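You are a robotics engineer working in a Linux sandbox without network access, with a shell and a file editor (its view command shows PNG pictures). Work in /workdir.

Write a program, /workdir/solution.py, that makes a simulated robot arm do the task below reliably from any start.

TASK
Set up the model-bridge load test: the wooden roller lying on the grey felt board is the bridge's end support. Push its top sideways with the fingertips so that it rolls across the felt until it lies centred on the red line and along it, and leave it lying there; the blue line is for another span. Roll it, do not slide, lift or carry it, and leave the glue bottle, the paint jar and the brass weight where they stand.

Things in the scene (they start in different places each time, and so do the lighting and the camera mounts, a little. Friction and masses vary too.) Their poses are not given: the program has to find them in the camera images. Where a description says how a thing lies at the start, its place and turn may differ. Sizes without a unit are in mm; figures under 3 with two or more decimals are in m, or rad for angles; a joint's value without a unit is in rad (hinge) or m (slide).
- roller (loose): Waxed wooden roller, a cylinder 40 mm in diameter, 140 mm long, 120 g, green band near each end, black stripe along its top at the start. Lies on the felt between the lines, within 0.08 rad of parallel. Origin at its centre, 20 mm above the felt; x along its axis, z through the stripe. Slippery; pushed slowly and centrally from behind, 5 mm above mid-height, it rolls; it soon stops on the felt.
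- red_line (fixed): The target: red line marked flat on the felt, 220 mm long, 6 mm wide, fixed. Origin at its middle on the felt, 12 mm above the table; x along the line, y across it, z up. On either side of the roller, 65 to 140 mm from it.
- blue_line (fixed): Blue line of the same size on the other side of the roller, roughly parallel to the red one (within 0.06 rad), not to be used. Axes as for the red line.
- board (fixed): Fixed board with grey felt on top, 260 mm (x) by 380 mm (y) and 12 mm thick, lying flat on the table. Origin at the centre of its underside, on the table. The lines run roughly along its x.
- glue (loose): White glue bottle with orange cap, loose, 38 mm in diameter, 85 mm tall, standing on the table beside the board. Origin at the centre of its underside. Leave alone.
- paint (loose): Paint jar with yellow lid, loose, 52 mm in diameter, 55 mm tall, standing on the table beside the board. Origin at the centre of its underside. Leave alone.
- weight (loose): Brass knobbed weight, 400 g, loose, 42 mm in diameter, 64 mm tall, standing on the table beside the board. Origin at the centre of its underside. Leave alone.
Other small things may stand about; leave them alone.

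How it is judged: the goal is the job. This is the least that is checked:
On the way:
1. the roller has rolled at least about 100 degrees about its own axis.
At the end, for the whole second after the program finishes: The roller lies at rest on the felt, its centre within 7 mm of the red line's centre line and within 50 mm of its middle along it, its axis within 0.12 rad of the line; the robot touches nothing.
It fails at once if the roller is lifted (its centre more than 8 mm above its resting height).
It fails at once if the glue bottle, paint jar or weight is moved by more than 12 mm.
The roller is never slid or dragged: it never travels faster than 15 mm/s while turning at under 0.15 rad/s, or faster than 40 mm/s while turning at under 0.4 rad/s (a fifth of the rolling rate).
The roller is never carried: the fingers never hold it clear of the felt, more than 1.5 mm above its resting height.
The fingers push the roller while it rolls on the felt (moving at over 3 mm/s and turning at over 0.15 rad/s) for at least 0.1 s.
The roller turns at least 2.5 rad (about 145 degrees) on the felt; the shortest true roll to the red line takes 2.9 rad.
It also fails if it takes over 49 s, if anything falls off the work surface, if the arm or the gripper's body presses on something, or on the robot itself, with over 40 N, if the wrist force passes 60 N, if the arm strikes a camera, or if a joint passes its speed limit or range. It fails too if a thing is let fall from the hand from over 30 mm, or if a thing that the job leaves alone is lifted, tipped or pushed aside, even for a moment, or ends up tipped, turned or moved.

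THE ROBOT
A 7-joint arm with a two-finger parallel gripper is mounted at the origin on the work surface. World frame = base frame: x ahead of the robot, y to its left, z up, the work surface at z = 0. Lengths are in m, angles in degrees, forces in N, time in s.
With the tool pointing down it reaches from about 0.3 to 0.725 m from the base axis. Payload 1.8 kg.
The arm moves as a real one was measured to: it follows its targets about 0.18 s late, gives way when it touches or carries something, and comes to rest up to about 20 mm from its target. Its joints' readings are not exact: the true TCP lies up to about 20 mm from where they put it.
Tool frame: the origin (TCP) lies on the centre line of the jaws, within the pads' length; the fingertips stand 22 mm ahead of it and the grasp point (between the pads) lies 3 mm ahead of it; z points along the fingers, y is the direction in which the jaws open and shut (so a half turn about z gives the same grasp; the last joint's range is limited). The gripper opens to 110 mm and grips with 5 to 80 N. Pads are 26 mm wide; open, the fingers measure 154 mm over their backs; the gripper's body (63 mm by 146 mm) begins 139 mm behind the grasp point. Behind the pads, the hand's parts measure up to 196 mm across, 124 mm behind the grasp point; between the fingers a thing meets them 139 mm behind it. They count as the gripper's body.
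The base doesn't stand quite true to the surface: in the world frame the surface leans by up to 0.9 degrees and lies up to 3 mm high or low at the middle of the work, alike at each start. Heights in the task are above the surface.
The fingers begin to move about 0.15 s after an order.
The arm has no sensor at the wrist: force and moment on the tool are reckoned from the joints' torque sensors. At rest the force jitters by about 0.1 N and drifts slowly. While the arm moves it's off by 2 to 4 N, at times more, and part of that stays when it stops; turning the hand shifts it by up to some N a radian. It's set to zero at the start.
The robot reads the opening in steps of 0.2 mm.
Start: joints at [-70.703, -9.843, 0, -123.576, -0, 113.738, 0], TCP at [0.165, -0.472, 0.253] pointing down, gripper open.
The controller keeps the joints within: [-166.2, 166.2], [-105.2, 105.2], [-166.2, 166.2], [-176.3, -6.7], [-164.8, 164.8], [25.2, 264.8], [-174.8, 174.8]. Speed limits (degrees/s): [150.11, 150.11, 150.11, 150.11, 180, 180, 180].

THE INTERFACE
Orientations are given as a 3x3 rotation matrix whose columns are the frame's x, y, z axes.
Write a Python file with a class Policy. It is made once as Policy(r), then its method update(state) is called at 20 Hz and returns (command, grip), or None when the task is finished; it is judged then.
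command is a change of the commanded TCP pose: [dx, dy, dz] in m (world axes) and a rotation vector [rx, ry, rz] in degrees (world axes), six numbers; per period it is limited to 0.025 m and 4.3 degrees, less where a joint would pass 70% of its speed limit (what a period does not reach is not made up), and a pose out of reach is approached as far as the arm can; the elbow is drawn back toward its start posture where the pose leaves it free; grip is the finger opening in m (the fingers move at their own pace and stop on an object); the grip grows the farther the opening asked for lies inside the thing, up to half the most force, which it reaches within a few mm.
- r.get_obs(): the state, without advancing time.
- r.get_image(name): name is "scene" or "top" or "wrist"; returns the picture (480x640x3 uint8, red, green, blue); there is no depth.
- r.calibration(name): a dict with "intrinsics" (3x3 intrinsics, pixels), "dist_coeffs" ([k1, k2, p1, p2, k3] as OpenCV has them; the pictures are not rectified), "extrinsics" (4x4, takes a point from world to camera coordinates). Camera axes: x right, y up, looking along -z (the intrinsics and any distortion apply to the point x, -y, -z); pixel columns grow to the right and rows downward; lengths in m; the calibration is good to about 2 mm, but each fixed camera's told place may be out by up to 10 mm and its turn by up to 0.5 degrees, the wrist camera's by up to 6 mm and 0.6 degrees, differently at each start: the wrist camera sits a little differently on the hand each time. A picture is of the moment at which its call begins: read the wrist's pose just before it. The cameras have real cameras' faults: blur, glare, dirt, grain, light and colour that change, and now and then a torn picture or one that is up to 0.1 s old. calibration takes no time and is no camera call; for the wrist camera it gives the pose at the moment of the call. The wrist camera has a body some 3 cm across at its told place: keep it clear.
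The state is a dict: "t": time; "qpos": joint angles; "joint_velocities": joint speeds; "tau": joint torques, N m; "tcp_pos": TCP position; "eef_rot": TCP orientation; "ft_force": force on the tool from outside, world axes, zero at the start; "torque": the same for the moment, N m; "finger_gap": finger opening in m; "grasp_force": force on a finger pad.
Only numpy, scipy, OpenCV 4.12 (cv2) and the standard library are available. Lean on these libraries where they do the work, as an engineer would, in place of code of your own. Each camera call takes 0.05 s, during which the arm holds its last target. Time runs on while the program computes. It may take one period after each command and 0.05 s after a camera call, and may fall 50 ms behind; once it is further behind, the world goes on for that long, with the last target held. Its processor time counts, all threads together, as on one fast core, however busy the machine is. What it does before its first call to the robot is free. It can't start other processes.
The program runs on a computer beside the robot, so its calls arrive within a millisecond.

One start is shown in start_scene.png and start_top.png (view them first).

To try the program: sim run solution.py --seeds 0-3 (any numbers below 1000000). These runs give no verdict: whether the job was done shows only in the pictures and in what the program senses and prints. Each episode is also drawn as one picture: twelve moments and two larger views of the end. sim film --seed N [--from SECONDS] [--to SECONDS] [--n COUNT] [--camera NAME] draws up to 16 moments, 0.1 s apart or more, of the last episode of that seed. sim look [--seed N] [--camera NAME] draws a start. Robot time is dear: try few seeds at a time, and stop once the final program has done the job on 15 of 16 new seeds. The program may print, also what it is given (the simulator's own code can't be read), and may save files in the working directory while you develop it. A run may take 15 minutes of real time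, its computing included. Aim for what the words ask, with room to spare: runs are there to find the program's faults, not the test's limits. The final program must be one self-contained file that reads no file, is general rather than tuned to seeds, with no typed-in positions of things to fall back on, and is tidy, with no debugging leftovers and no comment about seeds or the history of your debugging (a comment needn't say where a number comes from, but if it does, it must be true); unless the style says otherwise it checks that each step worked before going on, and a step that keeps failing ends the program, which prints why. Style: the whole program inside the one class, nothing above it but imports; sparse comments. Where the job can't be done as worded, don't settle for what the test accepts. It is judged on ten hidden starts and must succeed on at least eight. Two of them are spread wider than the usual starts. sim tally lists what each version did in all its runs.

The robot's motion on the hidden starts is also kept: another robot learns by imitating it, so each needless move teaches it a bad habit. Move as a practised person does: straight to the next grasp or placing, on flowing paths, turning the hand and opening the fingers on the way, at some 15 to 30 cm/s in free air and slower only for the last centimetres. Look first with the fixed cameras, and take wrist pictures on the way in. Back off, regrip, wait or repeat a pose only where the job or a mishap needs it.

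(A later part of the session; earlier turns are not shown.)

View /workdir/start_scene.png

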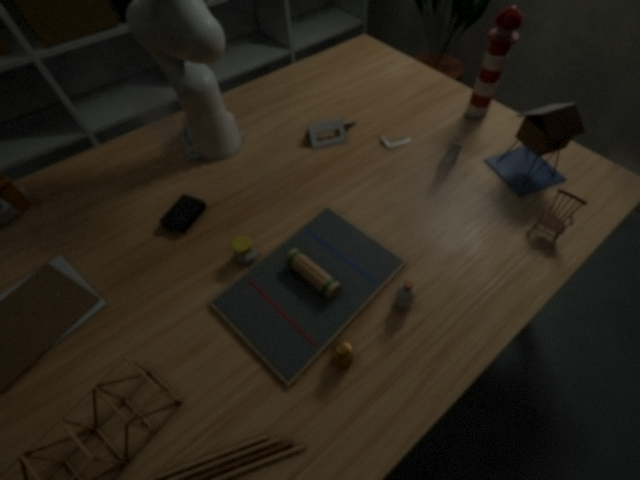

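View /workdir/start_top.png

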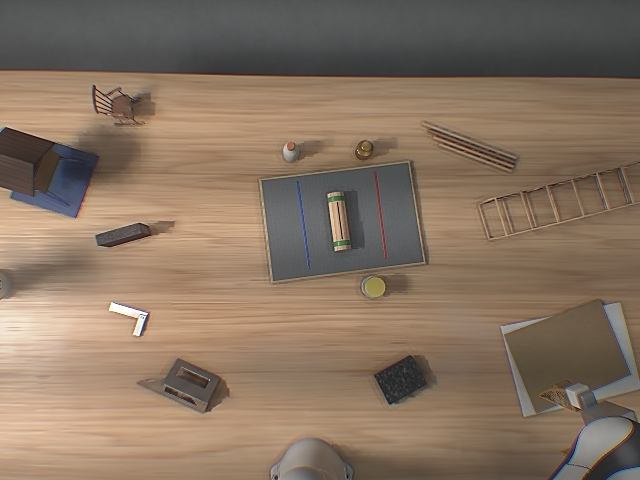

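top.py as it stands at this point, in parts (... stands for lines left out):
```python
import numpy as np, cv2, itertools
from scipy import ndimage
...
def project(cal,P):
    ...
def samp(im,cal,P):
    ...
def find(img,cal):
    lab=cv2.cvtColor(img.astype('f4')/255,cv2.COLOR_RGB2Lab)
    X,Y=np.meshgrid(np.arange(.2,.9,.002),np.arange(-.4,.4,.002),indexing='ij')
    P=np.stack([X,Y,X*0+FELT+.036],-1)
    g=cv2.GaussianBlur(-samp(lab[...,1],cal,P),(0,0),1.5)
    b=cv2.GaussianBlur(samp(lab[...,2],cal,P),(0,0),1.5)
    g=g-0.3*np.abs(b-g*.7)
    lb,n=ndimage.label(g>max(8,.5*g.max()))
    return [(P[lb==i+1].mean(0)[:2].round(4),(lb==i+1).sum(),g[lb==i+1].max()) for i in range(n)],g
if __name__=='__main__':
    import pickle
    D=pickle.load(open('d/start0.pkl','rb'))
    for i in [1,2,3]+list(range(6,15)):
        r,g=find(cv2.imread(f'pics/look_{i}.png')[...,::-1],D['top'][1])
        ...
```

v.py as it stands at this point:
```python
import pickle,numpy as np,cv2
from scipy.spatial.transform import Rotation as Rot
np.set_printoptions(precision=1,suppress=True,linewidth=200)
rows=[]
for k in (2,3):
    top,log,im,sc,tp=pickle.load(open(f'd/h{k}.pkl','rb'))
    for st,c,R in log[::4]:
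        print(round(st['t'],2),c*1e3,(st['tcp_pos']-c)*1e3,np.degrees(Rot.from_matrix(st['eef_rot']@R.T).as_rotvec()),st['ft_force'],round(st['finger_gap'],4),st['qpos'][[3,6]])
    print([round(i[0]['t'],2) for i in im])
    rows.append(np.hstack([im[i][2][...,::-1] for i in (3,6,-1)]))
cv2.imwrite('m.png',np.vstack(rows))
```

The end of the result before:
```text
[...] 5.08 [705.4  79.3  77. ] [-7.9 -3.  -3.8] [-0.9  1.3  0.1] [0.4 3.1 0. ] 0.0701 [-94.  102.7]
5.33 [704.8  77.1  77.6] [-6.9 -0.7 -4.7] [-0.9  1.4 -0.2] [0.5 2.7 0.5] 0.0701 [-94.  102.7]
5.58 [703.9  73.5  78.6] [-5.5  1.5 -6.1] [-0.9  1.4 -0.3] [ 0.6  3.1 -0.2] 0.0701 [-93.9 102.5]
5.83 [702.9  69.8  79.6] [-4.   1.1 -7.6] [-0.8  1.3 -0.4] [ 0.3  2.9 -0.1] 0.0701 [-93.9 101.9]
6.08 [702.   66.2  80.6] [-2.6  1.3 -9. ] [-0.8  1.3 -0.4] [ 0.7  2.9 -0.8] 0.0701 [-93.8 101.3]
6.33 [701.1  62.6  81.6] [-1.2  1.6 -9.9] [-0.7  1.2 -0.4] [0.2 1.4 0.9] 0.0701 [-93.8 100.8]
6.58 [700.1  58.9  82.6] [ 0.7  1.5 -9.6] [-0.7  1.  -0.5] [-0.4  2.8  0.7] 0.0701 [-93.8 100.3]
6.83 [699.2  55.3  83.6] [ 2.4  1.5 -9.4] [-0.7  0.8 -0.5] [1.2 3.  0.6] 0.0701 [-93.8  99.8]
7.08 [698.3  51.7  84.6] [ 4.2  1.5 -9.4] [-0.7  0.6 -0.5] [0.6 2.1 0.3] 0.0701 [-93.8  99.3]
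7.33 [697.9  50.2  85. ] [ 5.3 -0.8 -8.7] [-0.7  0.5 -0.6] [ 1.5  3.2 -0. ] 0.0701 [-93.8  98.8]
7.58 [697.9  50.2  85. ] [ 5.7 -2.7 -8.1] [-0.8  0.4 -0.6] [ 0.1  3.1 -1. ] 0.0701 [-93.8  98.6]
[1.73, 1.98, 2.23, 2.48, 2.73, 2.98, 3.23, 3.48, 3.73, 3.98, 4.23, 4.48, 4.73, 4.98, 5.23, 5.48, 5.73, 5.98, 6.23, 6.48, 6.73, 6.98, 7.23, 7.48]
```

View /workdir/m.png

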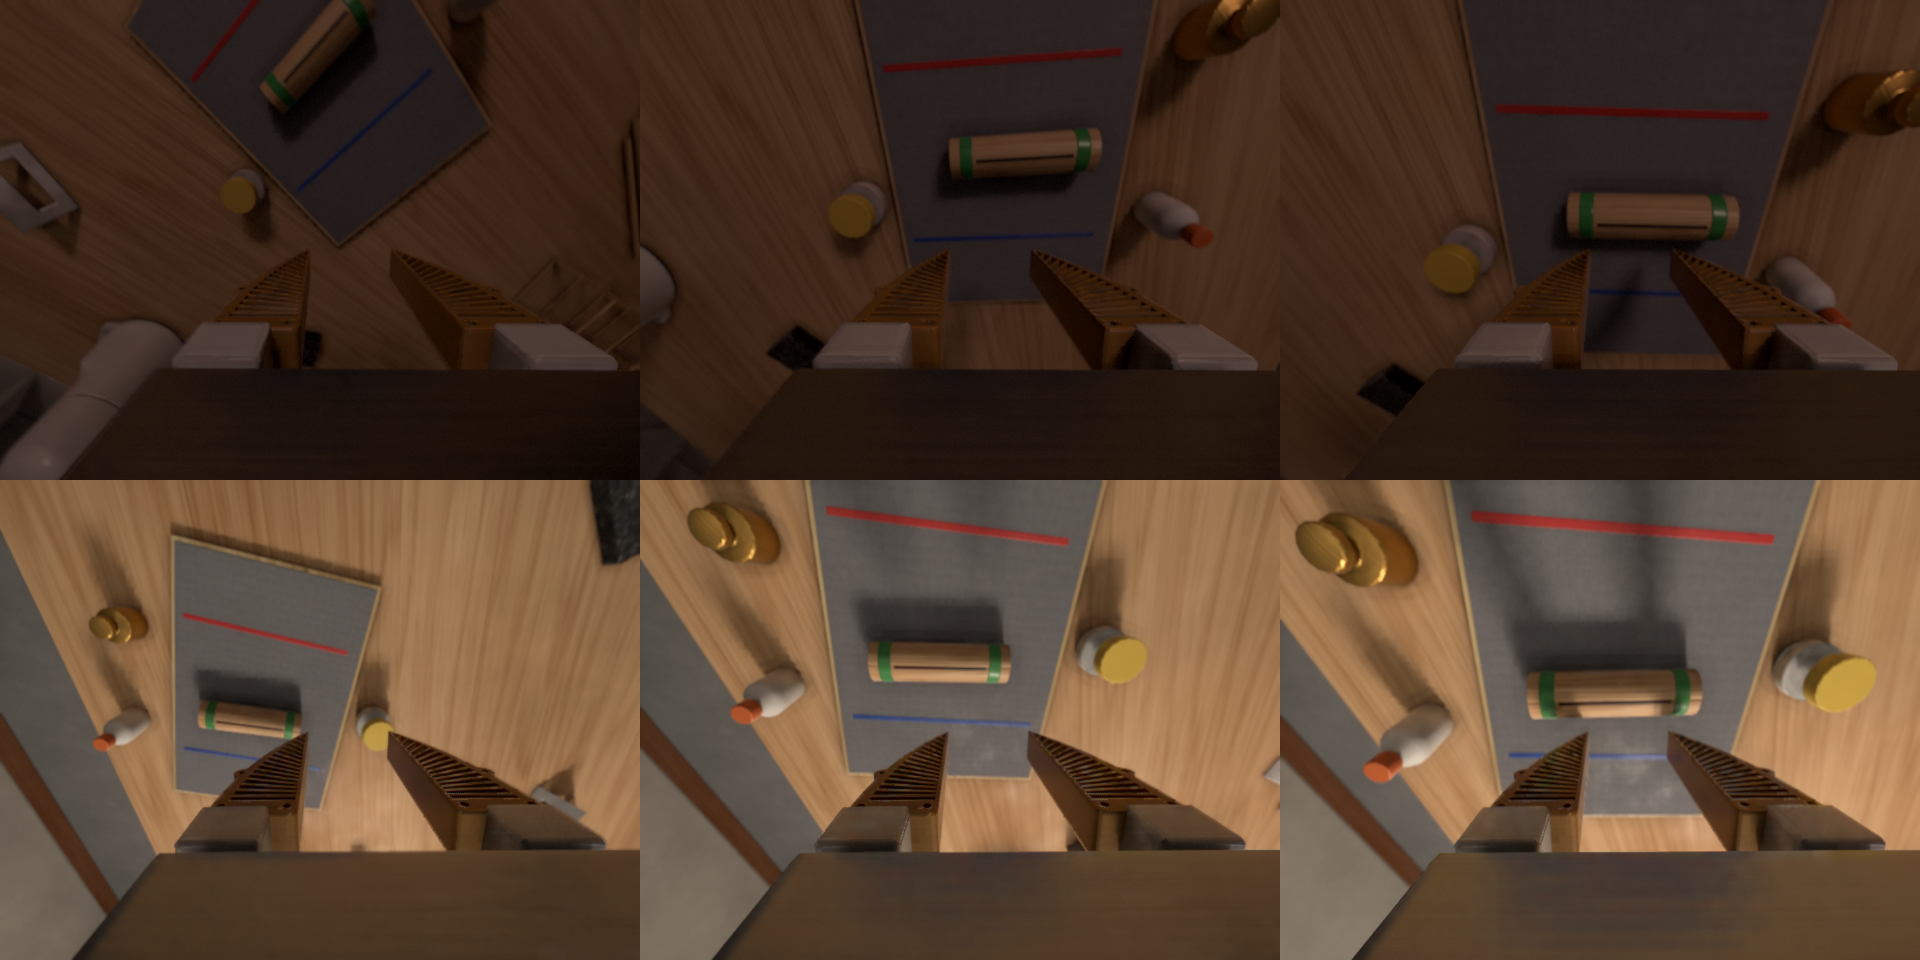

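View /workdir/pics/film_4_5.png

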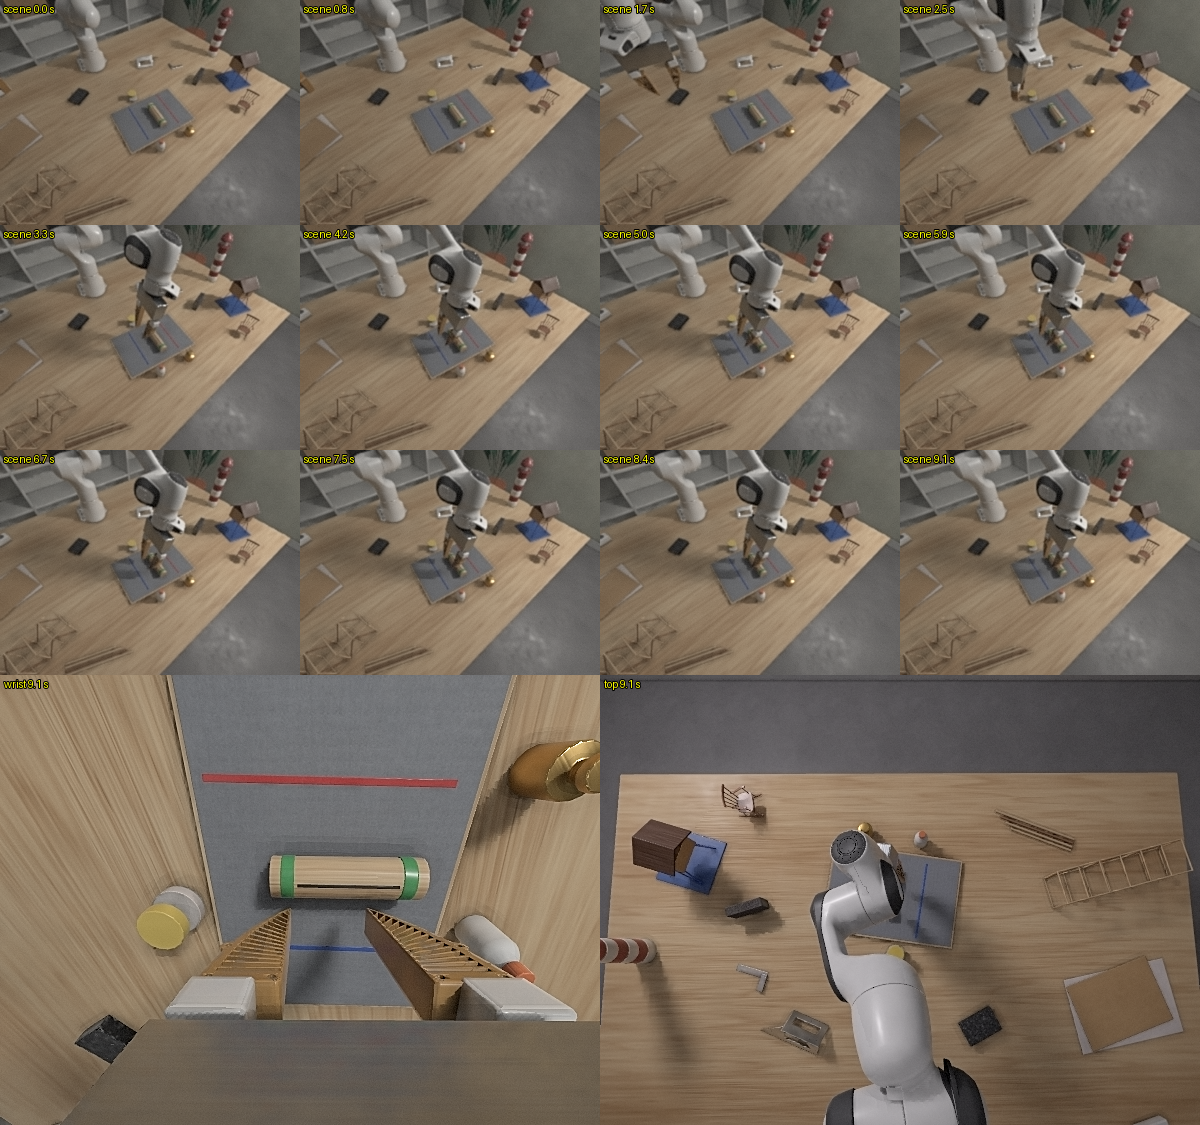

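```bash
cd /workdir; cat > solution.py <<'E'
import itertools

import cv2
import numpy as np
from scipy import ndimage, stats
from scipy.spatial.transform import Rotation


class Policy:
    """Rolls the roller onto the red line with two fingertips, watching through the wrist camera.

    A pose is [x, y, z, yaw, tilt]. The camera side of the hand leads the push.
    """

    FELT, RADIUS = 0.012, 0.020
    BAND_SPACING, BAND_WIDTH, LINE_LENGTH = 0.110, 0.012, 0.220
    UP = np.array([0.0, 0.0, 1.0])
    GAP = 0.070
    TILT = np.arcsin(0.005 / RADIUS)  # leaning fingers meet the roller 5 mm above mid-height
    ROLLER_IN_HAND = np.array([0.032, 0.0, 0.015])  # its centre in the tool frame while pushed
    RUN_UP = 0.020
    FREE_SPEED, PUSH_SPEED, TURN_SPEED = 0.28, 0.035, np.radians(78)
    LAG = 0.25
    TOLERANCE, ANGLE_TOLERANCE = 0.004, 0.10
    MAX_FORCE, DEADLINE = 22.0, 45.0

    class Failure(Exception):
        pass

    def __init__(self, r):
        self.r = r
        self.state = r.get_obs()
        self.ref = self.pose_of(self.state)
        self.sent_pos = self.state["tcp_pos"].copy()
        self.sent_rot = Rotation.from_matrix(self.state["eef_rot"])
        self.trim = np.zeros(5)
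        self.history = [np.r_[self.state["t"], self.ref]]
        self.dt = 0.05
        self.roller = self.axis = self.line = self.line_dir = None
        self.fixes = []
        self.looked_at = -np.inf
        self.steps = self.job()

    # ---- geometry

    @staticmethod
    def unit(v):
        return v / np.linalg.norm(v)

    @staticmethod
    def rotation(pose):
        return Rotation.from_euler("ZYX", [pose[3], pose[4], np.pi])

    @staticmethod
    def pose_of(state):
        x = state["eef_rot"][:, 0]
        return np.r_[state["tcp_pos"], np.arctan2(x[1], x[0]), -np.arcsin(x[2])]

    @staticmethod
    def project(cal, points):
        seen = (points @ cal["extrinsics"][:3, :3].T + cal["extrinsics"][:3, 3]) * [1, -1, -1]
        xy = seen[..., :2] / seen[..., 2:]
        r2 = (xy ** 2).sum(-1, keepdims=True)
        k, K = cal["dist_coeffs"], cal["intrinsics"]
        xy = xy * (1 + r2 * (k[0] + r2 * (k[1] + r2 * k[4])))
        return (xy * np.diag(K)[:2] + K[:2, 2]).astype(np.float32)

    @staticmethod
    def rays(cal, pixels):
        """The camera's place, and the rays through the pixels scaled to unit drop."""
        xy = cv2.undistortPoints(np.reshape(pixels, (-1, 1, 2)).astype(float), cal["intrinsics"],
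                                 np.asarray(cal["dist_coeffs"], float)).reshape(-1, 2)
        to_world = np.linalg.inv(cal["extrinsics"])
        d = np.c_[xy[:, 0], -xy[:, 1], -np.ones(len(xy))] @ to_world[:3, :3].T
        return to_world[:3, 3], d / -d[:, 2:]

    def across(self, direction, heading):
        """The level normal to a direction that points the same way as the heading."""
        n = np.cross(self.UP, direction)
        return n if n @ heading >= 0 else -n

    # ---- vision

    @staticmethod
    def green_blobs(image):
        rgb = cv2.GaussianBlur(image.astype(np.float32), (0, 0), 1.0)
        green = (rgb[..., 1] - np.maximum(rgb[..., 0], rgb[..., 2])) / (rgb[..., 1] + 12)
        floor = max(float(np.percentile(green[::8, ::8], 90)), 0.0)
        count, labels, boxes, _ = cv2.connectedComponentsWithStats(
            (green > floor + 0.06).astype(np.uint8))
        blobs = []
        for i in 1 + np.argsort(-boxes[1:count, 4])[:12]:
            x, y, w, h, area = boxes[i]
            patch = green[y:y + h, x:x + w] * (labels[y:y + h, x:x + w] == i)
            peak = np.percentile(patch[patch > 0], 90)
            rows, cols = np.nonzero(patch > 0.4 * peak)
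            if area >= 12 and peak > floor + 0.10:
                blobs.append((np.array([x + cols.mean(), y + rows.mean()]), len(rows), peak))
        return blobs

    def find_rollers(self, image, cal):
        """Centre and axis for each pair of green blobs that could be the bands, best first."""
        found = []
        for a, b in itertools.combinations(self.green_blobs(image), 2):
            eye, (ray_a, ray_b) = self.rays(cal, [a[0], b[0]])
            drop = self.BAND_SPACING / np.linalg.norm(ray_a - ray_b)
            axis = self.unit(ray_a - ray_b)
            sight = drop * (ray_a + ray_b) / 2
            band = self.BAND_WIDTH * 2 * self.RADIUS * (
                np.linalg.norm(a[0] - b[0]) / self.BAND_SPACING) ** 2
            if 0.5 * band < min(a[1], b[1]) and max(a[1], b[1]) < 2.2 * band:
                # A band's centroid lies pi/4 of the radius nearer to the camera than the axis.
                inward = self.unit(sight - (sight @ axis) * axis)
                found.append((min(a[2], b[2]), eye + sight + np.pi / 4 * self.RADIUS * inward, axis))
        return [f[1:] for f in sorted(found, key=lambda f: -f[0])]

    def red_points(self, image, cal, centre, direction, reach):
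        """Points on the crest of a thin red mark within reach of a level line."""
        normal = np.cross(self.UP, direction)
        along = np.arange(-0.17, 0.1701, 0.002)
        off = np.arange(-reach - 0.008, reach + 0.0081, 0.001)
        grid = centre + along[:, None, None] * direction + off[None, :, None] * normal
        strip = cv2.remap(image, self.project(cal, grid), None, cv2.INTER_LINEAR)
        r, g, b = cv2.split(cv2.GaussianBlur(strip.astype(np.float32), (0, 0), 1.3))
        red = np.minimum(r - g, r - 2 * g + b) / (r + g + 24)
        ridge = red[:, 8:-8] - np.maximum(np.maximum(red[:, :-16], red[:, 16:]), 0.5 * red[:, 8:-8] - 1)
        ridge[(r - g)[:, 8:-8] <= 0] = 0
        strength = ridge.max(1)
        rows = np.nonzero(strength > max(0.04, 0.45 * np.percentile(strength, 95)))[0]
        weight = np.maximum(ridge[rows] - 0.5 * strength[rows, None], 0)
        weight *= np.abs(np.arange(ridge.shape[1]) - ridge[rows].argmax(1)[:, None]) <= 6
        return along[rows], weight @ off[8:-8] / weight.sum(1)

    def find_line(self, image, cal, centre, direction, reach):
        """Middle and direction of the red line; a short visible piece gives its offset only."""
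        along, off = self.red_points(image, cal, centre, direction, reach)
        if len(along) < 6:
            return None
        slope, shift = stats.siegelslopes(off, along)
        on = np.abs(off - shift - slope * along) < 0.0025
        middle = 0.0
        if on.sum() >= 50:
            slope, shift = np.polyfit(along[on], off[on], 1)
            if abs(np.ptp(along[on]) - self.LINE_LENGTH) < 0.015:
                middle = (along[on].min() + along[on].max()) / 2
        else:
            slope, shift = 0.0, np.median(off)
            if reach > 0.02 or (np.abs(off - shift) < 0.002).sum() < max(6, 0.6 * len(off)):
                return None
        normal = np.cross(self.UP, direction)
        return (centre + middle * direction + (shift + slope * middle) * normal,
                self.unit(direction + slope * normal))

    def survey(self):
        """Finds the roller and the line from the overhead camera."""
        cal = self.r.calibration("top")
        image = self.r.get_image("top")
        for centre, axis in self.find_rollers(image, cal):
            if abs(centre[2] - self.FELT - self.RADIUS) > 0.12:
                continue
            eye, ray = self.rays(cal, self.project(cal, centre))
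            centre = eye + ray[0] * (eye[2] - self.FELT - self.RADIUS)
            line = self.find_line(image, cal, centre - self.RADIUS * self.UP, axis, 0.19)
            if line is not None:
                self.roller, self.axis = centre, axis
                self.line, self.line_dir = line
                return True
        return False

    def look(self):
        """Every 0.2 s, updates the roller and the line from a wrist picture; True on a new fix."""
        if self.state["t"] - self.looked_at < 0.19:
            return False
        self.looked_at = self.state["t"]
        cal = self.r.calibration("wrist")
        image = self.r.get_image("wrist")
        locked = len(self.fixes) >= 2
        for centre, axis in self.find_rollers(image, cal):
            if np.linalg.norm(centre - self.roller) < 0.07 and abs(axis @ self.axis) > 0.96:
                break
        else:
            return False
        guess = self.line.copy() if locked else self.line + centre - self.roller
        guess[2] = centre[2] - self.RADIUS
        near = abs((guess - centre) @ np.cross(self.UP, self.line_dir)) < 0.03
        line = self.find_line(image, cal, guess, self.line_dir, 0.012 if near else 0.03)
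        self.line, self.line_dir = line or (guess, self.line_dir)
        self.roller, self.axis = centre, axis
        self.fixes.append({"t": self.state["t"], "roller": centre, "line": self.line,
                           "line_dir": self.line_dir, "line_seen": line is not None,
                           "tcp": self.state["tcp_pos"]})
        return True

    def recent(self, value, count=3):
        """The median over the latest fixes, which discounts a stale or torn picture."""
        return np.median([value(fix) for fix in self.fixes[-count:]], axis=0)

    def to_go(self, fix, heading):
        return (fix["line"] - fix["roller"]) @ self.across(fix["line_dir"], heading)

    # ---- motion

    def push_pose(self, roller, heading):
        """The pose in which the fingertips touch the roller, square to the line."""
        n = self.across(self.line_dir, heading)
        pose = np.r_[roller, np.arctan2(n[1], n[0]), self.TILT]
        pose[:3] -= self.rotation(pose).apply(self.ROLLER_IN_HAND)
        return pose

    def turn_toward(self, pose, limit):
        error = pose[3:] - self.ref[3:]
        rate = min(4.0, limit / max(np.linalg.norm(error), 1e-9))
        self.ref[3:] += error * rate * self.dt

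    def check_force(self):
        if np.linalg.norm(self.state["ft_force"]) > self.MAX_FORCE:
            raise self.Failure("the hand met something solid")

    def approach(self, heading):
        """One arc that comes down behind the roller, corrected by wrist pictures on the way."""
        start, began = self.ref[:3].copy(), self.state["t"]
        self.fixes = []
        goal = None
        u = speed = 0.0
        while u < 1:
            elapsed = self.state["t"] - began
            if elapsed > 8:
                raise self.Failure("the wrist camera does not find the roller")
            self.check_force()
            roller = self.recent(lambda fix: fix["roller"]) if self.fixes else self.roller
            pose = self.push_pose(roller, heading)
            aim = pose[:3] - self.RUN_UP * heading
            goal = aim if goal is None else goal + (aim - goal) * 5 * self.dt
            knee = np.r_[goal[:2], start[2]]
            turned = abs(pose[3] - self.pose_of(self.state)[3])
            if turned < 0.7 and np.linalg.norm((self.state["tcp_pos"] - goal)[:2]) < 0.17:
                self.look()
            left = np.linalg.norm(goal - self.ref[:3])
            limit = min(self.FREE_SPEED, 0.03 + 2.2 * left)
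            if len(self.fixes) < 2 or turned > 0.3:
                limit = min(limit, 4 * max(left - 0.06, 0))
            speed = min(limit, speed + 0.6 * self.dt)
            tangent = 2 * (1 - u) * (knee - start) + 2 * u * (goal - knee)
            u = min(1.0, u + speed * self.dt / max(np.linalg.norm(tangent), 0.05))
            self.ref[:3] = (1 - u) ** 2 * start + 2 * u * (1 - u) * knee + u ** 2 * goal
            self.turn_toward(pose, self.TURN_SPEED * min(1.0, 0.1 + elapsed / 0.35))
            yield

    def push(self, heading):
        """Pushes until the roller is seen on the line, slowing so that it does not run on."""
        began = self.state["t"]
        speed = 0.01
        while True:
            self.check_force()
            self.look()
            if self.state["t"] - self.fixes[-1]["t"] > 2:
                raise self.Failure("the wrist camera lost the roller")
            if self.state["t"] - began > 14:
                raise self.Failure("the roller does not reach the line")
            n = self.across(self.line_dir, heading)
            stop = self.recent(lambda fix: fix["tcp"] + n * self.to_go(fix, heading))
            if (stop - self.state["tcp_pos"]) @ n < 0.0007:
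                return
            pose = self.push_pose(self.recent(lambda fix: fix["roller"]), heading)
            if (self.state["tcp_pos"] - pose[:3]) @ n > 0.025:
                raise self.Failure("the fingers have missed the roller")
            left = (stop - self.ref[:3]) @ n
            limit = min(self.PUSH_SPEED, 0.004 + 1.3 * left) if left > -0.001 else 0.0
            speed = min(limit, speed + 0.08 * self.dt)
            aside = pose[:3] - self.ref[:3]
            self.ref[:3] += (speed * n + 1.5 * (aside - (aside @ n) * n)) * self.dt
            self.turn_toward(pose, 0.1)
            yield

    def withdraw(self, heading, rise, watch):
        """Backs off the roller and rises clear of it."""
        start, began = self.ref[:3].copy(), self.state["t"]
        duration = 0.5 + rise / 0.2
        while self.state["t"] - began < duration + self.LAG:
            s = min(1.0, (self.state["t"] + 0.05 - began) / duration)
            s = s * s * (3 - 2 * s)
            self.ref[:3] = start - 0.02 * s * (2 - s) * heading + rise * s * self.UP
            if watch:
                self.look()
            yield

    def inspect(self, heading):
        """The resting roller's distance short of the line and its angle to it."""
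        began = self.state["t"]
        while True:
            fresh = [self.to_go(fix, heading) for fix in self.fixes
                     if fix["line_seen"] and fix["t"] > self.state["t"] - 0.85]
            if len(fresh) >= 3 and np.ptp(fresh[-3:]) < 0.002:
                return np.median(fresh[-3:]), np.arccos(min(1.0, abs(self.axis @ self.line_dir)))
            if self.state["t"] - began > 3:
                raise self.Failure("cannot see the roller at rest on the line")
            self.look()
            yield

    def job(self):
        if not any(self.survey() for _ in range(8)):
            print("Stopped: the overhead camera does not find the roller and the red line.")
            return
        for _ in range(3):
            heading = self.across(self.line_dir, self.line - self.roller)
            try:
                yield from self.approach(heading)
                yield from self.push(heading)
                yield from self.withdraw(heading, 0.06, True)
                offset, angle = yield from self.inspect(heading)
                result = f"the roller lies {abs(offset) * 1e3:.1f} mm and {angle:.3f} rad off the red line"
                if abs(offset) <= self.TOLERANCE:
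                    print("Done:" if angle <= self.ANGLE_TOLERANCE else "Stopped, askew:", result)
                    return
            except self.Failure as failure:
                result = str(failure)
                yield from self.withdraw(heading, 0.06, False)
            if self.state["t"] > self.DEADLINE - 13:
                break
            print("Trying again:", result)
            yield from self.withdraw(heading, 0.05, False)
        print("Stopped:", result)

    def update(self, state):
        self.dt = float(np.clip(state["t"] - self.state["t"], 0.05, 0.12))
        self.state = state
        if state["t"] > self.DEADLINE:
            print("Stopped: out of time.")
            return None
        try:
            next(self.steps)
        except StopIteration:
            return None

        # The arm settles off its target: integrate its error against the delayed reference.
        self.history = self.history[-20:] + [np.r_[state["t"], self.ref]]
        past = np.array(self.history).T
        due = np.array([np.interp(state["t"] - self.LAG, past[0], row) for row in past[1:]])
        gain = np.array([2.0, 2.0, 2.0, 0.7, 0.7])
        most = np.array([0.025, 0.025, 0.025, 0.04, 0.04])
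        self.trim = np.clip(self.trim + gain * self.dt * (due - self.pose_of(state)), -most, most)

        target = self.ref + self.trim
        move = target[:3] - self.sent_pos
        move *= min(1.0, 0.024 / max(np.linalg.norm(move), 1e-9))
        turn = (self.rotation(target) * self.sent_rot.inv()).as_rotvec(degrees=True)
        turn *= min(1.0, 4.25 / max(np.linalg.norm(turn), 1e-9))
        self.sent_pos += move
        self.sent_rot = Rotation.from_rotvec(turn, degrees=True) * self.sent_rot
        return np.r_[move, turn], self.GAP
E
sed -i 's/np.maximum(np.maximum(red\[:, :-16\], red\[:, 16:\]), 0.5 \* red\[:, 8:-8\] - 1)/np.maximum(red[:, :-16], red[:, 16:])/' solution.py
cat > off.py <<'E'
import pickle,numpy as np,cv2,time
from solution import Policy
np.set_printoptions(precision=1,suppress=True,linewidth=200)
class R:
    def __init__(s,o): s.o=o
    def get_obs(s): return s.o
    def calibration(s,n): return s.cal
    def get_image(s,n): return s.img
D=pickle.load(open('d/start0.pkl','rb'))
r=R(D['obs'])
ang=lambda d:np.degrees(np.arctan(d[1]/d[0])).round(2)
for i in [1,2,3]+list(range(6,15)):
    p=Policy(r);r.cal=D['top'][1];r.img=np.ascontiguousarray(cv2.imread(f'pics/look_{i}.png')[...,::-1])
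    t=time.time();ok=p.survey();t=time.time()-t
    print(i,ok,round(t,3),[(b[1],round(float(b[2]),2)) for b in p.green_blobs(r.img)],end=' ')
    if ok: print(p.roller*1e3,ang(p.axis),ang(p.line_dir),np.array([(p.line-p.roller)@np.cross([0,0,1],p.line_dir),(p.line-p.roller)@p.line_dir])*1e3)
    else: print()
for k in (2,3):
    top,log,im,sc,tp=pickle.load(open(f'd/h{k}.pkl','rb'))
    p=Policy(r);r.img,r.cal=top;print(p.survey(),p.roller*1e3,p.line*1e3,ang(p.axis),ang(p.line_dir))
    for o,r.cal,r.img in im:
        p.state=o;t=time.time();ok=p.look();t=time.time()-t
        print(round(o['t'],2),ok,round(t,3),p.roller*1e3,p.line*1e3,ang(p.axis),ang(p.line_dir),ok and (p.fixes[-1]['line_seen'],round(1e3*p.to_go(p.fixes[-1],p.line-p.roller),1)),[(b[1],round(float(b[2]),2)) for b in p.green_blobs(r.img)])
E
python3 off.py | sed 's/np.float64//g'
```

```text
1 True 0.015 [(77, 0.29), (69, 0.26)] [597.4 152.7  32. ] 17.94 19.43 [110.4   7.9]
2 True 0.013 [(68, 0.28), (63, 0.28)] [602.2  69.9  32. ] -13.87 -18.16 [93.3  6. ]
3 True 0.012 [(56, 0.25), (72, 0.23)] [606.1  65.9  32. ] 1.89 1.24 [127.1  -3.4]
6 True 0.012 [(74, 0.32), (68, 0.32)] [552.6 104.1  32. ] -7.47 -5.25 [-95.8   8.3]
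7 True 0.012 [(80, 0.31), (81, 0.28)] [447.2  -9.3  32. ] -8.65 -10.82 [-106.3    3. ]
8 True 0.013 [(70, 0.27), (71, 0.28)] [502.9  20.2  32. ] 8.82 10.45 [87.4 14.5]
9 True 0.012 [(86, 0.28), (72, 0.27)] [573.9  74.8  32. ] 11.46 14.65 [-99.2   5.5]
10 True 0.013 [(67, 0.29), (65, 0.28)] [702.5  12.3  32. ] -16.81 -13.98 [98.6 10.9]
11 True 0.013 [(46, 0.21), (46, 0.21), (19, 0.12)] [446.8  23.5  32. ] -17.25 -18.87 [136.9   1.1]
12 True 0.012 [(83, 0.3), (73, 0.29)] [612.6  21.6  32. ] -12.53 -13.98 [ 86.2 -13.2]
13 True 0.013 [(74, 0.25), (63, 0.24)] [595.2  94.2  32. ] -8.46 -10.03 [97.1 -9.7]
14 True 0.013 [(85, 0.28), (79, 0.28)] [721.2  61.8  32. ] 12.51 14.82 [-110.2    2.6]
True [588.5  46.8  32. ] [582.4 131.3  12. ] -10.18 -10.53
1.73 True 0.006 [608.8  37.4  24.1] [603.  123.7   4.1] -9.27 -8.18 (True, (84.6)) [(213, 0.39), (204, 0.38), (35, 0.13)]
1.98 False 0.005 [608.8  37.4  24.1] [603.  123.7   4.1] -9.27 -8.18 False [(257, 0.41)]
2.23 False 0.005 [608.8  37.4  24.1] [603.  123.7   4.1] -9.27 -8.18 False [(297, 0.42)]
2.48 True 0.008 [609.7  39.3  31.7] [604.1 127.1  11.7] -12.05 -9.46 (True, (85.7)) [(310, 0.44), (276, 0.44)]
2.73 True 0.008 [608.9  40.4  33.9] [604.3 128.3  13.9] -13.13 -9.86 (True, (85.8)) [(328, 0.44), (256, 0.44), (102, 0.37)]
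2.98 False 0.005 [608.9  40.4  33.9] [604.3 128.3  13.9] -13.13 -9.86 False [(358, 0.44), (237, 0.44), (110, 0.38)]
3.23 False 0.005 [608.9  40.4  33.9] [604.3 128.3  13.9] -13.13 -9.86 False [(403, 0.44), (232, 0.44), (121, 0.39)]
3.48 False 0.005 [608.9  40.4  33.9] [604.3 128.3  13.9] -13.13 -9.86 False [(456, 0.44), (247, 0.45), (141, 0.39)]
3.73 False 0.005 [608.9  40.4  33.9] [604.3 128.3  13.9] -13.13 -9.86 False [(509, 0.43), (285, 0.45), (159, 0.4)]
3.98 False 0.005 [608.9  40.4  33.9] [604.3 128.3  13.9] -13.13 -9.86 False [(574, 0.43), (320, 0.45), (185, 0.4)]
4.22 False 0.005 [608.9  40.4  33.9] [604.3 128.3  13.9] -13.13 -9.86 False [(620, 0.44), (338, 0.43), (194, 0.4)]
4.47 False 0.005 [608.9  40.4  33.9] [604.3 128.3  13.9] -13.13 -9.86 False [(627, 0.44), (344, 0.44), (200, 0.4)]
4.72 False 0.005 [608.9  40.4  33.9] [604.3 128.3  13.9] -13.13 -9.86 False [(627, 0.45), (347, 0.44), (196, 0.4)]
4.97 False 0.004 [608.9  40.4  33.9] [604.3 128.3  13.9] -13.13 -9.86 False [(631, 0.44), (352, 0.45), (204, 0.4)]
5.22 False 0.004 [608.9  40.4  33.9] [604.3 128.3  13.9] -13.13 -9.86 False [(640, 0.44), (354, 0.44), (203, 0.4)]
5.47 False 0.004 [608.9  40.4  33.9] [604.3 128.3  13.9] -13.13 -9.86 False [(626, 0.44), (350, 0.44), (207, 0.41)]
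5.72 False 0.004 [608.9  40.4  33.9] [604.3 128.3  13.9] -13.13 -9.86 False [(623, 0.43), (337, 0.44), (192, 0.4)]
5.97 False 0.005 [608.9  40.4  33.9] [604.3 128.3  13.9] -13.13 -9.86 False [(600, 0.44), (319, 0.44), (191, 0.41)]
6.22 False 0.005 [608.9  40.4  33.9] [604.3 128.3  13.9] -13.13 -9.86 False [(594, 0.44), (310, 0.45), (184, 0.41)]
6.47 False 0.005 [608.9  40.4  33.9] [604.3 128.3  13.9] -13.13 -9.86 False [(566, 0.44), (300, 0.44), (185, 0.4)]
6.72 False 0.004 [608.9  40.4  33.9] [604.3 128.3  13.9] -13.13 -9.86 False [(548, 0.45), (283, 0.44), (173, 0.42)]
6.97 False 0.004 [608.9  40.4  33.9] [604.3 128.3  13.9] -13.13 -9.86 False [(529, 0.44), (277, 0.44), (173, 0.41)]
7.22 False 0.005 [608.9  40.4  33.9] [604.3 128.3  13.9] -13.13 -9.86 False [(524, 0.45), (267, 0.43), (172, 0.4)]
7.47 False 0.004 [608.9  40.4  33.9] [604.3 128.3  13.9] -13.13 -9.86 False [(506, 0.45), (254, 0.44), (161, 0.41)]
True [690.3  20.2  32. ] [649.1 -93.7  12. ] -14.66 -18.21
1.73 True 0.004 [705.2  -1.   39.8] [ 668.3 -114.7   19.8] -11.98 -17.09 (True, (119.5)) [(135, 0.37), (125, 0.36)]
1.98 True 0.005 [707.8   2.1  39. ] [ 669.6 -112.2   19. ] -12.39 -17.42 (True, (120.5)) [(150, 0.38), (131, 0.34)]
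2.23 False 0.003 [707.8   2.1  39. ] [ 669.6 -112.2   19. ] -12.39 -17.42 False [(154, 0.38), (107, 0.34)]
2.48 True 0.005 [709.4   5.2  36.3] [ 670.7 -108.8   16.3] -13.15 -18.17 (True, (120.4)) [(184, 0.38), (166, 0.35)]
2.73 True 0.005 [709.3   6.8  33.7] [ 670.  -107.7   13.7] -13.79 -18.48 (True, (121.1)) [(240, 0.38), (205, 0.35)]
2.98 True 0.004 [708.3   6.7  33.3] [ 669.1 -107.3   13.3] -13.71 -18.71 (True, (120.6)) [(318, 0.38), (247, 0.35)]
3.23 True 0.005 [707.4   6.9  32.3] [ 668.1 -107.2   12.3] -13.46 -18.86 (True, (120.7)) [(400, 0.38), (323, 0.36)]
3.48 True 0.005 [706.5   6.7  32.2] [ 668.9 -107.8   12.2] -13.26 -19.05 (True, (120.5)) [(525, 0.39), (405, 0.37)]
3.73 True 0.004 [705.9   6.8  32.6] [ 669.  -107.7   12.6] -13.48 -18.74 (True, (120.3)) [(635, 0.4), (497, 0.38)]
3.98 True 0.005 [705.7   7.1  32.8] [ 669.  -107.5   12.8] -13.89 -18.47 (True, (120.3)) [(712, 0.4), (581, 0.37)]
4.23 True 0.005 [705.6   7.3  33. ] [ 669.  -107.7   13. ] -13.85 -18.56 (True, (120.7)) [(734, 0.4), (619, 0.38)]
4.48 True 0.004 [705.6   7.2  33. ] [ 669.  -107.6   13. ] -13.85 -18.59 (True, (120.5)) [(704, 0.4), (608, 0.38)]
4.73 True 0.004 [705.6   7.3  33. ] [ 669.  -107.5   13. ] -13.86 -18.54 (True, (120.5)) [(716, 0.4), (627, 0.38)]
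4.98 True 0.004 [705.6   7.3  33.1] [ 669.  -107.5   13.1] -13.92 -18.5 (True, (120.4)) [(718, 0.41), (625, 0.38)]
5.23 True 0.004 [705.6   7.3  33.3] [ 669.  -107.4   13.3] -13.98 -18.48 (True, (120.4)) [(714, 0.4), (619, 0.38)]
5.48 True 0.004 [705.6   7.2  33.2] [ 669.  -107.5   13.2] -13.97 -18.47 (True, (120.4)) [(723, 0.41), (615, 0.38)]
5.73 True 0.005 [705.5   7.1  33. ] [ 668.9 -108.    13. ] -13.57 -18.62 (True, (120.7)) [(715, 0.4), (619, 0.37)]
5.98 True 0.005 [705.6   7.2  33.1] [ 666.9 -107.5   13.1] -13.78 -18.84 (True, (121.0)) [(695, 0.41), (604, 0.38)]
6.23 True 0.005 [705.5   7.1  33. ] [ 667.8 -108.    13. ] -13.61 -19.01 (True, (121.1)) [(690, 0.41), (590, 0.37)]
6.48 True 0.005 [705.5   7.3  33. ] [ 666.9 -107.7   13. ] -13.63 -18.96 (True, (121.3)) [(666, 0.4), (570, 0.37)]
6.73 True 0.005 [705.6   7.3  32.7] [ 667.8 -108.    12.7] -13.34 -18.91 (True, (121.4)) [(637, 0.4), (562, 0.36)]
6.98 True 0.005 [705.6   7.3  32.6] [ 666.8 -107.7   12.6] -13.5 -18.87 (True, (121.4)) [(631, 0.4), (542, 0.37)]
7.23 True 0.005 [705.8   6.4  32.8] [ 667.5 -108.8   12.8] -13.17 -18.83 (True, (121.4)) [(613, 0.38), (526, 0.37)]
7.48 True 0.005 [705.6   7.3  32.4] [ 666.9 -107.6   12.4] -13.14 -18.79 (True, (121.3)) [(588, 0.38), (502, 0.36)]
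```

```bash
cd /workdir; cat > v2.py <<'E'
import pickle,numpy as np,cv2
rows=[]
for k,(x,y) in ((2,(270,170)),(3,(230,170))):
    top,log,im,sc,tp=pickle.load(open(f'd/h{k}.pkl','rb'))
    I=im[-1][2]
    rgb = cv2.GaussianBlur(I.astype(np.float32), (0, 0), 1.0)
    green = (rgb[..., 1] - np.maximum(rgb[..., 0], rgb[..., 2])) / (rgb[..., 1] + 12)
    a=(255*(I[y:y+90,x:x+210,::-1]/255)**.6).astype('u1'); g=np.clip(128+green[y:y+90,x:x+210]*280,0,255).astype('u1')
    g=np.dstack([g,g,np.where(green[y:y+90,x:x+210]>.16,0,g)])
    rows.append(cv2.resize(np.hstack([a,g]),None,fx=4.5,fy=4.5,interpolation=0))
cv2.imwrite('m.png',np.vstack(rows))
E
python3 v2.py
```

View /workdir/m.png

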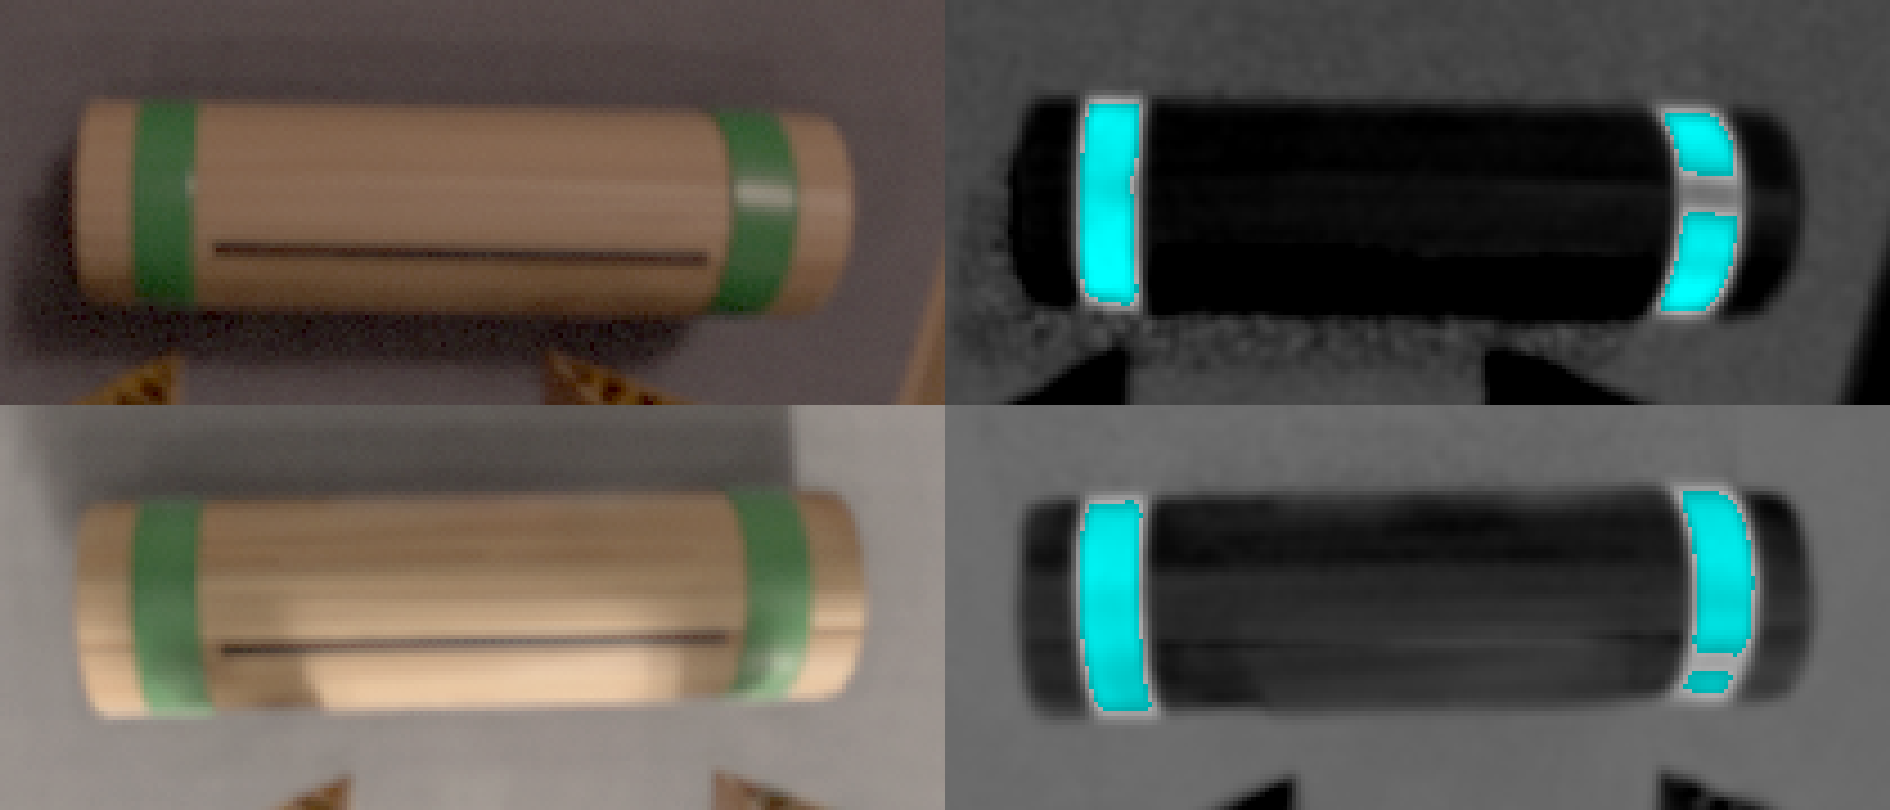

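```bash
cd /workdir; python3 - <<'E'
s=open('solution.py').read()
a=s.index("    @staticmethod\n    def green_blobs");b=s.index("    def red_points")
s=s[:a]+'''    @staticmethod
    def green_blobs(image):
        """Pixels and strength of each green patch; pieces split by a highlight are joined."""
        rgb = cv2.GaussianBlur(image.astype(np.float32), (0, 0), 1.0)
        green = (rgb[..., 1] - np.maximum(rgb[..., 0], rgb[..., 2])) / (rgb[..., 1] + 12)
        green -= max(float(np.percentile(green[::8, ::8], 90)), 0.0)
        mask = cv2.morphologyEx((green > 0.08).astype(np.uint8), cv2.MORPH_OPEN, np.ones((3, 3)))
        mask = cv2.dilate(mask, cv2.getStructuringElement(cv2.MORPH_ELLIPSE, (15, 15)))
        count, labels, boxes, _ = cv2.connectedComponentsWithStats(mask)
        blobs = []
        for i in 1 + np.argsort(-boxes[1:count, 4])[:10]:
            x, y, w, h, _ = boxes[i]
            patch = green[y:y + h, x:x + w] * (labels[y:y + h, x:x + w] == i)
            peak = np.percentile(patch[patch > 0.08], 90)
            blobs.append((np.argwhere(patch > 0.4 * peak)[:, ::-1] + [x, y], peak))
        return blobs

    def find_rollers(self, image, cal):
        """Centre and axis for each pair of green blobs that could be the bands, best first."""
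        found = []
        for (a, peak_a), (b, peak_b) in itertools.combinations(self.green_blobs(image), 2):
            span = a.mean(0) - b.mean(0)
            scale = np.linalg.norm(span) / self.BAND_SPACING
            side = self.unit(span[::-1] * [1, -1])
            middles = []
            for band in (a, b):
                low, high = np.percentile((band - band.mean(0)) @ side, [3, 97])
                length = (high - low) / (2 * self.RADIUS * scale)
                area = len(band) / (2 * self.RADIUS * self.BAND_WIDTH * scale ** 2)
                if 0.65 < length < 1.3 and 0.4 < area < 2.2:
                    middles.append(band.mean(0) + side * (low + high) / 2)
            if len(middles) < 2:
                continue
            eye, (ray_a, ray_b) = self.rays(cal, middles)
            axis = self.unit(ray_a - ray_b)
            sight = (ray_a + ray_b) / 2 * self.BAND_SPACING / np.linalg.norm(ray_a - ray_b)
            # A band's visible half lies on average pi/4 of the radius nearer than the axis.
            inward = self.unit(sight - (sight @ axis) * axis)
            found.append((min(peak_a, peak_b), eye + sight + np.pi / 4 * self.RADIUS * inward, axis))
        return [f[1:] for f in sorted(found, key=lambda f: -f[0])]

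'''+s[b:]
s=s.replace("from scipy import ndimage, stats","from scipy import stats")
open('solution.py','w').write(s)
E
sed -i 's/(b\[1\],round(float(b\[2\]),2))/(len(b[0]),round(float(b[1]),2))/g' off.py; python3 off.py | sed 's/np.float64//g' | cut -c1-150
cat > wrap.txt <<'E'


import pickle, os, time
_P = Policy
class _R:
    def __init__(s, r): s.r = r; s.im = []
    def get_obs(s): return s.r.get_obs()
    def calibration(s, n): return s.r.calibration(n)
    def get_image(s, n):
        o = s.r.get_obs(); c = s.r.calibration(n); i = s.r.get_image(n); s.im.append((n, o, c, i)); return i
class Policy(_P):
    def __init__(s, r):
        s.log = []; s.all = []
        super().__init__(_R(r))
    def update(s, st):
        out = super().update(st)
        if s.fixes and (not s.all or s.all[-1] is not s.fixes[-1]): s.all.append(s.fixes[-1]); s.all[-1]['axis'] = s.axis
        g = s.steps.gi_yieldfrom
        s.log.append((st, s.ref.copy(), s.trim.copy(), g.__name__ if g else '', None if out is None else out[0]))
        if out is None:
            s.r.get_image('scene')
            f = f'/workdir/d/r{len(os.listdir("/workdir/d")):03d}.pkl'
            pickle.dump((s.log, s.all, s.r.im), open(f, 'wb')); print(f)
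        return out
E
cat solution.py wrap.txt > dev.py
```

```text
1 True 0.022 [(76, 0.29), (69, 0.27)] [597.4 152.8  32. ] 17.99 19.43 [110.5   7.8]
2 True 0.015 [(65, 0.28), (61, 0.28)] [602.2  69.6  32. ] -13.74 -18.17 [93.   6.8]
3 True 0.015 [(69, 0.22), (53, 0.25)] [606.   66.9  32. ] 2.04 1.24 [-128.     3.8]
6 True 0.013 [(74, 0.32), (68, 0.32), (16, 0.12)] [552.6 104.6  32. ] -7.2 -5.25 [-95.4   8.8]
7 True 0.014 [(81, 0.28), (80, 0.31)] [447.1  -9.7  32. ] -9.11 -10.82 [105.9  -3.2]
8 True 0.016 [(70, 0.27), (67, 0.26)] [502.7  20.8  32. ] 9.31 10.45 [-86.8 -14.7]
9 True 0.014 [(81, 0.28), (66, 0.26)] [573.8  76.   32. ] 11.88 14.66 [-98.    5.3]
10 True 0.015 [(67, 0.29), (65, 0.28)] [702.5  12.3  32. ] -16.96 -13.97 [98.5 10.1]
11 True 0.014 [(52, 0.21), (47, 0.21)] [448.6  29.7  32. ] -17.37 -18.87 [-130.4   -1.6]
12 True 0.014 [(82, 0.31), (72, 0.29)] [612.7  22.1  32. ] -12.21 -13.97 [ 86.7 -12.7]
13 True 0.015 [(74, 0.25), (63, 0.24)] [595.4  95.2  32. ] -7.99 -10.04 [98.  -9.5]
14 True 0.016 [(85, 0.28), (78, 0.28)] [721.2  61.9  32. ] 12.67 14.82 [-110.     1.9]
True [588.6  47.1  32. ] [581.9 131.4  12. ] -9.89 -10.54
1.73 True 0.009 [608.6  36.8  25. ] [602.3 123.    5. ] -9.97 -8.19 (True, (84.5)) [(205, 0.37), (213, 0.39)]
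1.98 False 0.006 [608.6  36.8  25. ] [602.3 123.    5. ] -9.97 -8.19 False [(257, 0.41)]
2.23 False 0.006 [608.6  36.8  25. ] [602.3 123.    5. ] -9.97 -8.19 False [(297, 0.43)]
2.48 False 0.006 [608.6  36.8  25. ] [602.3 123.    5. ] -9.97 -8.19 False [(310, 0.44), (275, 0.44)]
2.73 True 0.008 [609.5  44.2  31.1] [603.1 129.3  11.1] -9.11 -9.78 (True, (82.7)) [(357, 0.42), (328, 0.45)]
2.98 True 0.009 [608.6  45.4  32.7] [604.3 130.   12.7] -9.62 -10.1 (True, (82.5)) [(341, 0.42), (358, 0.44)]
3.23 True 0.009 [607.7  46.3  33.3] [604.3 130.5  13.3] -10.2 -10.52 (True, (82.1)) [(354, 0.42), (401, 0.44)]
3.48 True 0.009 [606.9  46.7  33.7] [603.4 130.7  13.7] -10.19 -10.72 (True, (81.9)) [(385, 0.42), (456, 0.44)]
3.73 True 0.009 [606.2  46.5  34.1] [603.4 130.7  14.1] -10.24 -10.74 (True, (82.2)) [(450, 0.42), (509, 0.43)]
3.98 True 0.009 [606.   46.9  34.2] [603.4 130.7  14.2] -10.25 -10.74 (True, (81.9)) [(505, 0.42), (574, 0.43)]
4.22 True 0.009 [605.8  47.   34.5] [603.4 130.7  14.5] -10.29 -10.73 (True, (81.8)) [(541, 0.41), (620, 0.44)]
4.47 True 0.009 [606.   47.   34.2] [603.4 130.7  14.2] -10.14 -10.72 (True, (81.7)) [(546, 0.42), (627, 0.44)]
4.72 True 0.008 [605.8  47.   34.5] [603.4 130.8  14.5] -10.32 -10.72 (True, (81.8)) [(547, 0.42), (627, 0.45)]
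4.97 True 0.008 [606.   47.1  34.2] [602.4 131.   14.2] -10.34 -10.71 (True, (81.8)) [(555, 0.43), (630, 0.44)]
5.22 True 0.009 [605.8  47.1  34.5] [603.4 130.8  14.5] -10.36 -10.71 (True, (81.8)) [(556, 0.41), (639, 0.45)]
5.47 True 0.009 [606.   47.1  34.2] [602.4 131.1  14.2] -10.19 -10.71 (True, (81.9)) [(554, 0.42), (626, 0.44)]
5.72 True 0.008 [605.9  47.1  34.5] [603.4 131.1  14.5] -10.52 -10.73 (True, (82.0)) [(531, 0.42), (623, 0.43)]
5.97 True 0.01 [606.   47.2  34.2] [602.5 131.3  14.2] -10.46 -10.74 (True, (82.0)) [(514, 0.42), (600, 0.44)]
6.22 True 0.009 [605.9  47.3  34.7] [603.5 131.1  14.7] -10.64 -10.79 (True, (82.0)) [(491, 0.42), (594, 0.44)]
6.47 True 0.008 [605.9  47.2  34.6] [603.5 131.2  14.6] -10.44 -10.82 (True, (82.1)) [(489, 0.41), (564, 0.44)]
6.72 True 0.01 [605.9  47.1  34.6] [603.5 131.2  14.6] -10.6 -10.85 (True, (82.2)) [(458, 0.42), (548, 0.45)]
6.97 True 0.009 [605.9  47.8  34.9] [603.6 132.   14.9] -10.37 -10.87 (True, (82.2)) [(450, 0.42), (529, 0.44)]
7.22 True 0.009 [606.   47.1  34.1] [602.5 131.5  14.1] -10.54 -10.94 (True, (82.2)) [(436, 0.42), (524, 0.45)]
7.47 True 0.009 [605.8  47.2  34.6] [603.5 131.3  14.6] -10.5 -10.96 (True, (82.1)) [(416, 0.42), (506, 0.45)]
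True [690.2  20.   32. ] [649.2 -93.7  12. ] -14.62 -18.21
1.73 True 0.007 [705.2  -1.1  39.8] [ 668.4 -114.7   19.8] -12.23 -17.09 (True, (119.4)) [(134, 0.37), (125, 0.36)]
1.98 True 0.007 [707.8   2.   38.9] [ 669.7 -112.2   18.9] -12.63 -17.42 (True, (120.4)) [(149, 0.38), (130, 0.35)]
2.23 True 0.007 [708.    1.5  38.3] [ 670.3 -110.3   18.3] -10.99 -17.76 (True, (118.0)) [(154, 0.38), (107, 0.34)]
2.48 True 0.007 [709.6   5.4  36. ] [ 670.8 -108.8   16. ] -13.49 -18.15 (True, (120.6)) [(184, 0.38), (164, 0.36)]
2.73 True 0.006 [709.4   7.   33.7] [ 670.1 -107.8   13.7] -14.01 -18.48 (True, (121.3)) [(240, 0.38), (205, 0.35)]
2.98 True 0.006 [708.5   7.3  33.4] [ 669.2 -107.3   13.4] -14.21 -18.71 (True, (121.1)) [(318, 0.38), (247, 0.35)]
3.23 True 0.006 [707.6   7.8  32.7] [ 668.2 -107.1   12.7] -14.41 -18.86 (True, (121.5)) [(400, 0.38), (322, 0.36)]
3.48 True 0.008 [706.7   7.5  32.6] [ 668.1 -107.4   12.6] -14.08 -19.05 (True, (121.3)) [(525, 0.39), (404, 0.37)]
3.73 True 0.006 [706.1   7.5  32.9] [ 668.1 -107.3   12.9] -13.91 -18.72 (True, (120.9)) [(635, 0.4), (497, 0.38)]
3.98 True 0.006 [705.7   7.3  32.9] [ 668.2 -107.2   12.9] -14.07 -18.5 (True, (120.5)) [(712, 0.4), (581, 0.37)]
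4.23 True 0.006 [705.7   7.8  33.2] [ 668.1 -107.3   13.2] -14.12 -18.55 (True, (121.0)) [(734, 0.4), (619, 0.38)]
4.48 True 0.006 [705.6   7.5  33.2] [ 668.1 -107.3   13.2] -14.0 -18.61 (True, (120.7)) [(704, 0.4), (608, 0.38)]
4.73 True 0.006 [705.6   7.5  33.1] [ 668.2 -107.3   13.1] -14.11 -18.57 (True, (120.7)) [(716, 0.4), (627, 0.38)]
4.98 True 0.006 [705.6   7.5  33.2] [ 668.2 -107.2   13.2] -13.93 -18.49 (True, (120.7)) [(717, 0.41), (625, 0.38)]
5.23 True 0.006 [705.6   7.6  33.5] [ 668.2 -107.1   13.5] -14.07 -18.51 (True, (120.7)) [(714, 0.4), (619, 0.38)]
5.48 True 0.006 [705.6   7.5  33.3] [ 668.2 -107.2   13.3] -14.1 -18.49 (True, (120.7)) [(723, 0.41), (615, 0.38)]
5.73 True 0.005 [705.6   7.5  33.2] [ 668.  -107.6   13.2] -13.72 -18.64 (True, (121.1)) [(714, 0.4), (619, 0.37)]
5.98 True 0.005 [705.6   7.5  33.2] [ 667.  -107.5   13.2] -13.68 -18.83 (True, (121.3)) [(695, 0.41), (603, 0.38)]
6.23 True 0.006 [705.5   7.3  33.1] [ 667.9 -108.    13.1] -13.74 -19.0 (True, (121.3)) [(690, 0.41), (589, 0.37)]
6.48 True 0.006 [705.5   7.4  33.1] [ 667.  -107.7   13.1] -13.73 -18.96 (True, (121.4)) [(666, 0.4), (569, 0.37)]
6.73 True 0.006 [705.7   7.5  32.8] [ 667.9 -108.    12.8] -13.5 -18.91 (True, (121.6)) [(637, 0.4), (561, 0.36)]
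6.98 True 0.006 [705.7   7.7  32.8] [ 666.9 -107.7   12.8] -13.81 -18.87 (True, (121.7)) [(631, 0.4), (542, 0.37)]
7.23 True 0.006 [705.9   6.8  33.1] [ 667.6 -108.8   13.1] -13.47 -18.83 (True, (121.7)) [(613, 0.38), (526, 0.37)]
7.48 True 0.006 [705.7   7.9  32.8] [ 667.  -107.6   12.8] -13.58 -18.8 (True, (121.8)) [(588, 0.39), (501, 0.37)]
```

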